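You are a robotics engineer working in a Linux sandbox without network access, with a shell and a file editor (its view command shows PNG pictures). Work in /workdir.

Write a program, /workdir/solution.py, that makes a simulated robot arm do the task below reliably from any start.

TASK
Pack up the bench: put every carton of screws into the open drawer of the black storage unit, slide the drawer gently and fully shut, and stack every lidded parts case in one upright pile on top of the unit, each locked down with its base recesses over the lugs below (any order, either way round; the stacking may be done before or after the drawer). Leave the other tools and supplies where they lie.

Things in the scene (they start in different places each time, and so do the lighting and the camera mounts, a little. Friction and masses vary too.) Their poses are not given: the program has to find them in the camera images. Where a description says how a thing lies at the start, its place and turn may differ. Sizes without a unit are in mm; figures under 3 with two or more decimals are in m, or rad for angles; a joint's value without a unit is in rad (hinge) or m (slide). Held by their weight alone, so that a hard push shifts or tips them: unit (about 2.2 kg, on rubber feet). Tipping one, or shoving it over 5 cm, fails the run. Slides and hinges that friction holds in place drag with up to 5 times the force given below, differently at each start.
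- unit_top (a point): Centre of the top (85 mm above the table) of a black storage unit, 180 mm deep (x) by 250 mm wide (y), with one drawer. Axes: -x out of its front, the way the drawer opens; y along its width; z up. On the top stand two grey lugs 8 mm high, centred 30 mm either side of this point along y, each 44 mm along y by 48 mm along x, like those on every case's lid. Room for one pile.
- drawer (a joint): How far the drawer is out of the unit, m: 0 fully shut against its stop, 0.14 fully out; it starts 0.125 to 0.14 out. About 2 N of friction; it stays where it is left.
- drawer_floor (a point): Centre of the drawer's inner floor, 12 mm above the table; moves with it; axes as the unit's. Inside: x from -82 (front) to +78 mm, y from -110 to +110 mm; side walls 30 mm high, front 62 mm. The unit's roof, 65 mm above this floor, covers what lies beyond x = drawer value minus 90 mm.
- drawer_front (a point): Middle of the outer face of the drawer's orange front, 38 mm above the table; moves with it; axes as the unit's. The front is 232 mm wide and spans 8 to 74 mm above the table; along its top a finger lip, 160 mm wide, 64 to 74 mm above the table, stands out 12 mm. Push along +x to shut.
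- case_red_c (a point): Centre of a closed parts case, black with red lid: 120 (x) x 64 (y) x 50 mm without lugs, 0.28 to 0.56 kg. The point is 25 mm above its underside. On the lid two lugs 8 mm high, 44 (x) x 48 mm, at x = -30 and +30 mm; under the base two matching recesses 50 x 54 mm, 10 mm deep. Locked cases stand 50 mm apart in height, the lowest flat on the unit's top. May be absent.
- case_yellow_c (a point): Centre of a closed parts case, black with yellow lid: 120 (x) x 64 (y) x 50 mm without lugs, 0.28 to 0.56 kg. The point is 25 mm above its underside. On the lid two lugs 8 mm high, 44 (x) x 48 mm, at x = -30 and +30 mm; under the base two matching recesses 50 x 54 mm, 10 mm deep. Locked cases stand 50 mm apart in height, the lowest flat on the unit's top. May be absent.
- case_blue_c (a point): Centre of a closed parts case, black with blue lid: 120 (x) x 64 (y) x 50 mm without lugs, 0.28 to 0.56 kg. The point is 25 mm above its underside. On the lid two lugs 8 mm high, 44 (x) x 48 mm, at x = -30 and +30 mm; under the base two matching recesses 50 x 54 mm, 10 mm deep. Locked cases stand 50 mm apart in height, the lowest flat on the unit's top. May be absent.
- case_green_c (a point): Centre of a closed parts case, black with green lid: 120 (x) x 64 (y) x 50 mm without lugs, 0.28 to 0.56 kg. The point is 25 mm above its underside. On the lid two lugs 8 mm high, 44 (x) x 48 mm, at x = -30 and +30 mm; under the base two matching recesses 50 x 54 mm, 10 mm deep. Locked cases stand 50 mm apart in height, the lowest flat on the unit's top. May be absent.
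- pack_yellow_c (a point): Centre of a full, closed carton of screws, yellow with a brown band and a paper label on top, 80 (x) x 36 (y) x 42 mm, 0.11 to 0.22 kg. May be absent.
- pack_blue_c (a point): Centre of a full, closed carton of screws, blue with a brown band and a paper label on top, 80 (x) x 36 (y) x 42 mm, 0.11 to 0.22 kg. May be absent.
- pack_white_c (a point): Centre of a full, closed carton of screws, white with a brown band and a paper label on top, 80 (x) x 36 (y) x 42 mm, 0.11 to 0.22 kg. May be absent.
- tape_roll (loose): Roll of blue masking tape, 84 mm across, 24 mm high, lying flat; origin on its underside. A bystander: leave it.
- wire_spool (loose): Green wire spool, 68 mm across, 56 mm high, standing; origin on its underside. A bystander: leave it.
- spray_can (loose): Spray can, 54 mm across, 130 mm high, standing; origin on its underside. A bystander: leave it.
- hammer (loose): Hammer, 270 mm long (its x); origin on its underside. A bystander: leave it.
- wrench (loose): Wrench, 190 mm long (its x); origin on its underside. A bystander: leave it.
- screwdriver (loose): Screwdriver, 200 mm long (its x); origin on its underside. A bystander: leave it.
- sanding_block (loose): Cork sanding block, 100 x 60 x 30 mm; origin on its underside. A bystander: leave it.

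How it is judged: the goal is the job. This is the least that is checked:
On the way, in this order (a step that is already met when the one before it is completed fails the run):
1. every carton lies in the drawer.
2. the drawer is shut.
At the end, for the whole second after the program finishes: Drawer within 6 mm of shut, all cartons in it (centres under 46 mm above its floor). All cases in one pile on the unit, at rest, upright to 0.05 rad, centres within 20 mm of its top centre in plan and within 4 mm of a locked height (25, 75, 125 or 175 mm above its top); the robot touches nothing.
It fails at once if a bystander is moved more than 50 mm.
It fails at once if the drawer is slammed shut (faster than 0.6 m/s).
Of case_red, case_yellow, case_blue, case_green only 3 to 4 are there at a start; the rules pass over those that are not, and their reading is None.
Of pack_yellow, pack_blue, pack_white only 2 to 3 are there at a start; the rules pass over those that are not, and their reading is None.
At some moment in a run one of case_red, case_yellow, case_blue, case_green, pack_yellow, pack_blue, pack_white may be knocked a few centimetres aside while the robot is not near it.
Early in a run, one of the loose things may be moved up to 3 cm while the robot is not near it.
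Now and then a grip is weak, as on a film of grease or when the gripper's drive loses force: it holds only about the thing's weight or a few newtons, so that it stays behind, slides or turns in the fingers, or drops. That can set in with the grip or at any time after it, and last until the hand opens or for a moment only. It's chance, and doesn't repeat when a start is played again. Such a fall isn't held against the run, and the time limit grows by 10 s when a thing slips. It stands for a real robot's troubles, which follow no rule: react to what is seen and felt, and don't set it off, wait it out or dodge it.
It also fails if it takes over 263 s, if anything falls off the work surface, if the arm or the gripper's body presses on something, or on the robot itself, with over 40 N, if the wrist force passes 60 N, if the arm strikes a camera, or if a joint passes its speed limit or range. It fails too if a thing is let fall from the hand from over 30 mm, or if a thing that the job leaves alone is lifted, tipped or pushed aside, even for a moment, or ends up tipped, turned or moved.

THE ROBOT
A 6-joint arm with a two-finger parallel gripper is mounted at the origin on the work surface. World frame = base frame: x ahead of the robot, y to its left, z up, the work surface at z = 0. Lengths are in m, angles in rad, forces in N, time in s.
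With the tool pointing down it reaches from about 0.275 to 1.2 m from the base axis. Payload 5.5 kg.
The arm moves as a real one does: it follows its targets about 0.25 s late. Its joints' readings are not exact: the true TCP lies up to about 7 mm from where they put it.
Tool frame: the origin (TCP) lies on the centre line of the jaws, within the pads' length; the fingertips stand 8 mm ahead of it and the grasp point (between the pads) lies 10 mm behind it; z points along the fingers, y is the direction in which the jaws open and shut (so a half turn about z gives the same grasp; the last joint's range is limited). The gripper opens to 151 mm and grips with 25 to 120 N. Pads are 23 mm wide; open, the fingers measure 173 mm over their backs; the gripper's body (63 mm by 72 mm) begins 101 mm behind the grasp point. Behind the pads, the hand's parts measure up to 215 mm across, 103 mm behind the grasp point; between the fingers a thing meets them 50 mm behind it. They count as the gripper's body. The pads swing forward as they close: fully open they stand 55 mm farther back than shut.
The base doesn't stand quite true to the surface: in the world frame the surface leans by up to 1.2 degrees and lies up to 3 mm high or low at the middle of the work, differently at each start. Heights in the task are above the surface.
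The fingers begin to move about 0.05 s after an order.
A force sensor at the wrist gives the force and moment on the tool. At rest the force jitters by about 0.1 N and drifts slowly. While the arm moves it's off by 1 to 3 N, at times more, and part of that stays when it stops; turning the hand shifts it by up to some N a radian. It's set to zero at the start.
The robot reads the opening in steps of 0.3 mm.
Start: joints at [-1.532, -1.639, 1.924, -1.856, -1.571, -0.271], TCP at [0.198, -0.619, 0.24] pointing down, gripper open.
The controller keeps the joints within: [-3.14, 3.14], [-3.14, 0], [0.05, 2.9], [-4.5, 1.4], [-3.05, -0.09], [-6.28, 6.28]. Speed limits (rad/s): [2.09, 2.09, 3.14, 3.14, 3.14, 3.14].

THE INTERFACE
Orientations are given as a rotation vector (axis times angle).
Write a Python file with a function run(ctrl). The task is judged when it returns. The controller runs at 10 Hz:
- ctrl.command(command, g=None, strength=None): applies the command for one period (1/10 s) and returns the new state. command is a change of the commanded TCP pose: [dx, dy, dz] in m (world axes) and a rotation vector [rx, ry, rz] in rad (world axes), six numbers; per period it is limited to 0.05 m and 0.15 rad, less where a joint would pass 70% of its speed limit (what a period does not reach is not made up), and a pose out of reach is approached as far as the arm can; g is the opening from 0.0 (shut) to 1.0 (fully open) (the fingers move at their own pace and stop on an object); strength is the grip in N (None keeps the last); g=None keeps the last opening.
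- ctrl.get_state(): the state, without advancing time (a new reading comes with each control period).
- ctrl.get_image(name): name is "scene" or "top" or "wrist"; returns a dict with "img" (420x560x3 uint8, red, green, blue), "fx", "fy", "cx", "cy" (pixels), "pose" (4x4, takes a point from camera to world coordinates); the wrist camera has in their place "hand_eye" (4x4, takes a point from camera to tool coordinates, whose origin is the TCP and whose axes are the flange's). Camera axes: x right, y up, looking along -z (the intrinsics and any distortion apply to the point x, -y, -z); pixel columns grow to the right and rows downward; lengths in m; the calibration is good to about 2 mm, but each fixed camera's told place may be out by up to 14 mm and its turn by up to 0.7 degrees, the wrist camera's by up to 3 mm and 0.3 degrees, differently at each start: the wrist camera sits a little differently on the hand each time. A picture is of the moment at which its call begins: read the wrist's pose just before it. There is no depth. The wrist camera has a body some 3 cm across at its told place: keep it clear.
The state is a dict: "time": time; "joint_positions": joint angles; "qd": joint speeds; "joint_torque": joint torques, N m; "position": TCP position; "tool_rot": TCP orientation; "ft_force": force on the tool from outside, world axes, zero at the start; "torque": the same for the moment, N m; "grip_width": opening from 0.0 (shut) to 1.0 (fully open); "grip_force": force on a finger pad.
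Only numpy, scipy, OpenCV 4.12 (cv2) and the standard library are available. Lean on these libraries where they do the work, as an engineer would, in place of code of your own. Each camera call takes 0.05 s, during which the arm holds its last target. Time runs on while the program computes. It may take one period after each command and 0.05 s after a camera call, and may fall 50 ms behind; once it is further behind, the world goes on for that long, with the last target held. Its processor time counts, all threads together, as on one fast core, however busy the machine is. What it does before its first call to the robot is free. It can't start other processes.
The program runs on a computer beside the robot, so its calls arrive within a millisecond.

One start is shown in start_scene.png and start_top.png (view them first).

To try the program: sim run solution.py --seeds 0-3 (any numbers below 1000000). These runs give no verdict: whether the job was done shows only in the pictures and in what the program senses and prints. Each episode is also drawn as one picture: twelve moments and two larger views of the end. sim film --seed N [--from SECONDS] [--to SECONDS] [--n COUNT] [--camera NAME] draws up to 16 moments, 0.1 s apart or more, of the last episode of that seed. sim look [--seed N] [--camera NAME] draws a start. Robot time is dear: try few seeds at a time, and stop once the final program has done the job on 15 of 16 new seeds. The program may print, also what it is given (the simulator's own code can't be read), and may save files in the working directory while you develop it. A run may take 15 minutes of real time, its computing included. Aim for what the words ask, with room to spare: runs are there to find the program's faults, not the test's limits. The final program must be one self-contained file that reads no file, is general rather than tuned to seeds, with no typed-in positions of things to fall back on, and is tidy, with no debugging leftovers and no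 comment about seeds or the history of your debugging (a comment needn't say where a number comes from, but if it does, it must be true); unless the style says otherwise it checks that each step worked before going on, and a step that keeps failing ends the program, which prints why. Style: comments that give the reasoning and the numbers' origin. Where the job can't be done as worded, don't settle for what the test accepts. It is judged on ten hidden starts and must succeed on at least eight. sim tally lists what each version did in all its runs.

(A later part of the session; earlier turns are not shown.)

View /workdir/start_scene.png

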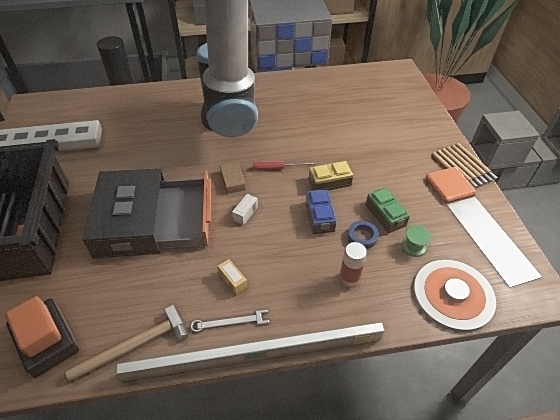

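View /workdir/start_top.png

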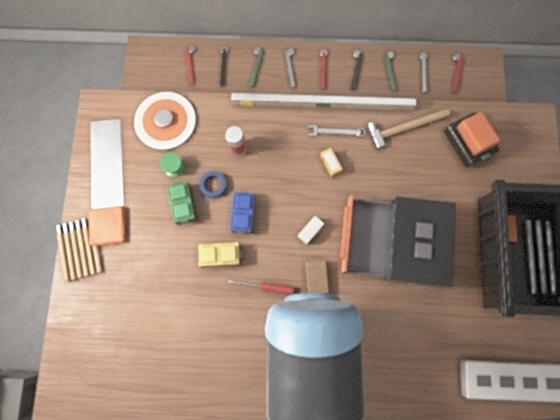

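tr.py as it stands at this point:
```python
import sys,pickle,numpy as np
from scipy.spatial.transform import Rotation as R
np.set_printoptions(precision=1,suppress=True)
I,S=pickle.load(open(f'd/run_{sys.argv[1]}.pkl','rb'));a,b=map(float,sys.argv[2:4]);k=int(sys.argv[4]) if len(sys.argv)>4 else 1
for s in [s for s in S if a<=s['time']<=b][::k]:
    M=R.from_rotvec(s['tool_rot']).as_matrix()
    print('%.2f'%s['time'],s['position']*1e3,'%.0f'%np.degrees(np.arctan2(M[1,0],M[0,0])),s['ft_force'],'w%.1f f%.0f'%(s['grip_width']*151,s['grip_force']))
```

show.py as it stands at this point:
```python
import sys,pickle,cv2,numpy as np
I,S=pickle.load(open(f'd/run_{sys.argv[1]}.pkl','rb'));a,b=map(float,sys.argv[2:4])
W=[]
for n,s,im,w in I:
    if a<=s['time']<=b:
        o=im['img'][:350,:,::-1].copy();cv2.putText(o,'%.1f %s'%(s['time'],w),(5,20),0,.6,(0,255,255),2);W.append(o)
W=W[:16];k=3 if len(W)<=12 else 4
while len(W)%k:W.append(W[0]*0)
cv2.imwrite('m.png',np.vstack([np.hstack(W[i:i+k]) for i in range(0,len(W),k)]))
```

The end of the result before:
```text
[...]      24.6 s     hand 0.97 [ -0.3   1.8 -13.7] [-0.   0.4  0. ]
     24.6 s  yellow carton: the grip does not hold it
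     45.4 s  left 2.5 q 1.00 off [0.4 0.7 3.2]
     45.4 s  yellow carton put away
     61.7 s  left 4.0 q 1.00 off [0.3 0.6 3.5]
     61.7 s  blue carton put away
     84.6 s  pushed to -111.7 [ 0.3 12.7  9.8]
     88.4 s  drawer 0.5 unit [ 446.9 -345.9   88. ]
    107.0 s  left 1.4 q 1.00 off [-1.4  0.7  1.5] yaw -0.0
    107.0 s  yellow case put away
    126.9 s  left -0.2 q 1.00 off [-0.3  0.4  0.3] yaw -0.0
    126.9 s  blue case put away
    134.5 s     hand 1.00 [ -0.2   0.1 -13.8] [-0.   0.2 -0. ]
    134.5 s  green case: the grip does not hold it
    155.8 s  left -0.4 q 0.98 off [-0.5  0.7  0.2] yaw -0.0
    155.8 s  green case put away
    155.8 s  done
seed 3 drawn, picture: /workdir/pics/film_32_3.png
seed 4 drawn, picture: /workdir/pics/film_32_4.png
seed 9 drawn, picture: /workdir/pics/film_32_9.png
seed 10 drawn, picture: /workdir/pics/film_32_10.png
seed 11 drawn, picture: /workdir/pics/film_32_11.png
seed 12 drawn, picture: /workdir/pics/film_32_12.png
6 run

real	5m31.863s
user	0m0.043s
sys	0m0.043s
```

```bash
cd /workdir; cat > weak.py <<'E'
import sys,pickle,numpy as np
for k in sys.argv[1:]:
    I,S=pickle.load(open(f'd/run_{k}.pkl','rb'));on=False;out=[];t0=0
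    for a,b in zip(S,S[1:]):
        if a['grip_force']<40<=b['grip_force'] and b['grip_width']>.1: 
            if on: out.append('back@%.1f'%b['time'])
            else: t0=b['time']
            on=False
        if a['grip_force']>=40>b['grip_force']>0.5 and b['grip_width']-a['grip_width']<.025: on=True;out.append('weak@%.1f(+%.1f) z%.0f f%.0f'%(b['time'],b['time']-t0,b['position'][2]*1e3,b['grip_force']))
        if b['grip_force']==0:on=False
    print(k,out)
E
python3 weak.py 3 4 9 10 11 12; python3 tr.py 3 138.5 140.2; echo; python3 tr.py 12 23.2 24.8;echo; python3 tr.py 10 84.8 86.2; python3 show.py 4 83 99; cp m.png m2.png; python3 show.py 11 36 53
```

View /workdir/m2.png

View /workdir/m.png

```text
3 ['weak@139.3(+0.3) z35 f24']
4 ['weak@60.9(+0.3) z31 f7']
9 []
10 ['weak@85.5(+0.3) z33 f17']
11 []
12 ['weak@24.0(+0.3) z36 f12', 'weak@133.9(+0.3) z39 f17']
138.56 [590.8 222.1  37.3] -55 [ 0.  -0.5 -0.9] w81.9 f0
138.66 [590.9 222.1  35.9] -55 [-0.3  0.4 -0.3] w81.9 f0
138.76 [590.9 222.1  35.2] -55 [-0.4  0.5 -0.4] w81.9 f0
138.86 [590.9 222.1  34.8] -55 [-0.2  0.3 -0.4] w75.7 f0
138.96 [591.3 222.1  35.1] -55 [5.6 3.  2.6] w62.3 f65
139.06 [591.5 222.2  35.2] -55 [-2.6  0.5 10.7] w62.3 f66
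139.16 [591.4 222.2  35.1] -55 [-0.1  0.2  4.2] w62.3 f66
139.26 [591.  222.1  35. ] -55 [ 0.5 -0.  -2.6] w63.4 f24
139.36 [590.7 222.1  36. ] -55 [ 0.3  0.2 -1.9] w63.4 f22
139.46 [590.7 222.1  38.2] -55 [ 0.3  0.2 -2.4] w63.4 f21
139.56 [590.6 222.   41.1] -55 [-0.1 -0.2 -2.6] w63.4 f19
139.66 [590.6 222.   44.1] -55 [-0.6 -0.5 -1.6] w63.4 f17
139.76 [590.6 221.9  46.5] -55 [-0.8 -0.3 -2.3] w63.4 f20
139.86 [590.5 222.   47.9] -55 [-0.2 -0.3 -2.1] w63.1 f22
140.01 [590.5 222.   48.9] -55 [ 0.1  0.3 -2.2] w63.1 f22
140.11 [590.5 222.   49. ] -55 [ 0.3  0.1 -2.2] w63.1 f22

23.24 [597.6 -12.6  36.7] 110 [-0.5  0.2  0.1] w53.9 f0
23.34 [597.6 -12.6  36.3] 110 [-0.4 -0.3  0.3] w53.9 f0
23.44 [597.6 -12.6  35.9] 110 [-0.5  0.1  0.1] w53.9 f0
23.54 [597.6 -12.6  35.6] 110 [-0.4  0.1  0.1] w53.9 f0
23.64 [597.6 -12.6  35.4] 110 [-0.3 -0.1 -0.3] w47.8 f0
23.74 [598.  -12.7  35.8] 110 [1.1 0.5 6.2] w33.5 f61
23.84 [598.2 -12.7  35.9] 110 [-0.5  0.9  8.5] w33.5 f62
23.94 [598.3 -12.8  35.9] 110 [0.9 0.4 5. ] w33.5 f62
24.04 [597.6 -12.6  35.7] 110 [-0.1  0.2 -1.5] w35.5 f12
24.14 [597.5 -12.5  36.8] 110 [-0.2  0.4 -1.3] w35.8 f10
24.24 [597.5 -12.5  39.1] 110 [-0.7  0.2 -1.4] w35.8 f9
24.34 [597.5 -12.5  42. ] 110 [-0.3  0.  -0.4] w35.8 f9
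24.44 [597.4 -12.5  45. ] 110 [-0.4  0.  -0.5] w35.8 f8
24.54 [597.4 -12.5  47.4] 110 [-0.4  0.4 -0.4] w35.5 f9
24.64 [597.4 -12.4  48.8] 110 [-0.   0.2 -0.1] w35.5 f10
24.79 [597.4 -12.4  49.8] 110 [ 0.   0.6 -0.1] w35.5 f10

84.87 [613.6  58.8  34.3] -1 [ 0.1 -0.3  0.5] w82.1 f0
84.97 [613.6  58.8  33.6] -1 [ 0.2 -0.6  0.6] w82.1 f0
85.07 [613.6  58.8  33.2] -1 [ 0.1 -0.6  0. ] w75.7 f0
85.17 [614.1  58.6  33.6] -1 [3.4 0.5 2.3] w62.3 f66
85.27 [614.2  58.6  33.6] -1 [-2.7 -0.6 10.5] w62.3 f67
85.37 [614.2  58.6  33.5] -1 [-0.3 -1.   6. ] w62.3 f67
85.47 [613.7  58.7  33.4] -1 [ 0.4 -0.4 -1.8] w63.7 f17
85.57 [613.5  58.8  34.4] -1 [-0.1 -0.9 -1.5] w63.7 f16
85.67 [613.5  58.7  36.6] -1 [-0.4 -0.8 -1.2] w63.7 f15
85.77 [613.5  58.7  39.6] -1 [ 0.7 -0.2 -1.9] w63.7 f14
85.87 [613.6  58.7  42.6] -1 [ 0.  -1.1 -1.3] w63.7 f13
85.97 [613.7  58.7  45. ] -1 [ 0.1 -0.7 -1.5] w63.4 f15
86.07 [613.7  58.6  46.4] -1 [ 0.2 -0.5 -1.3] w63.4 f16
```

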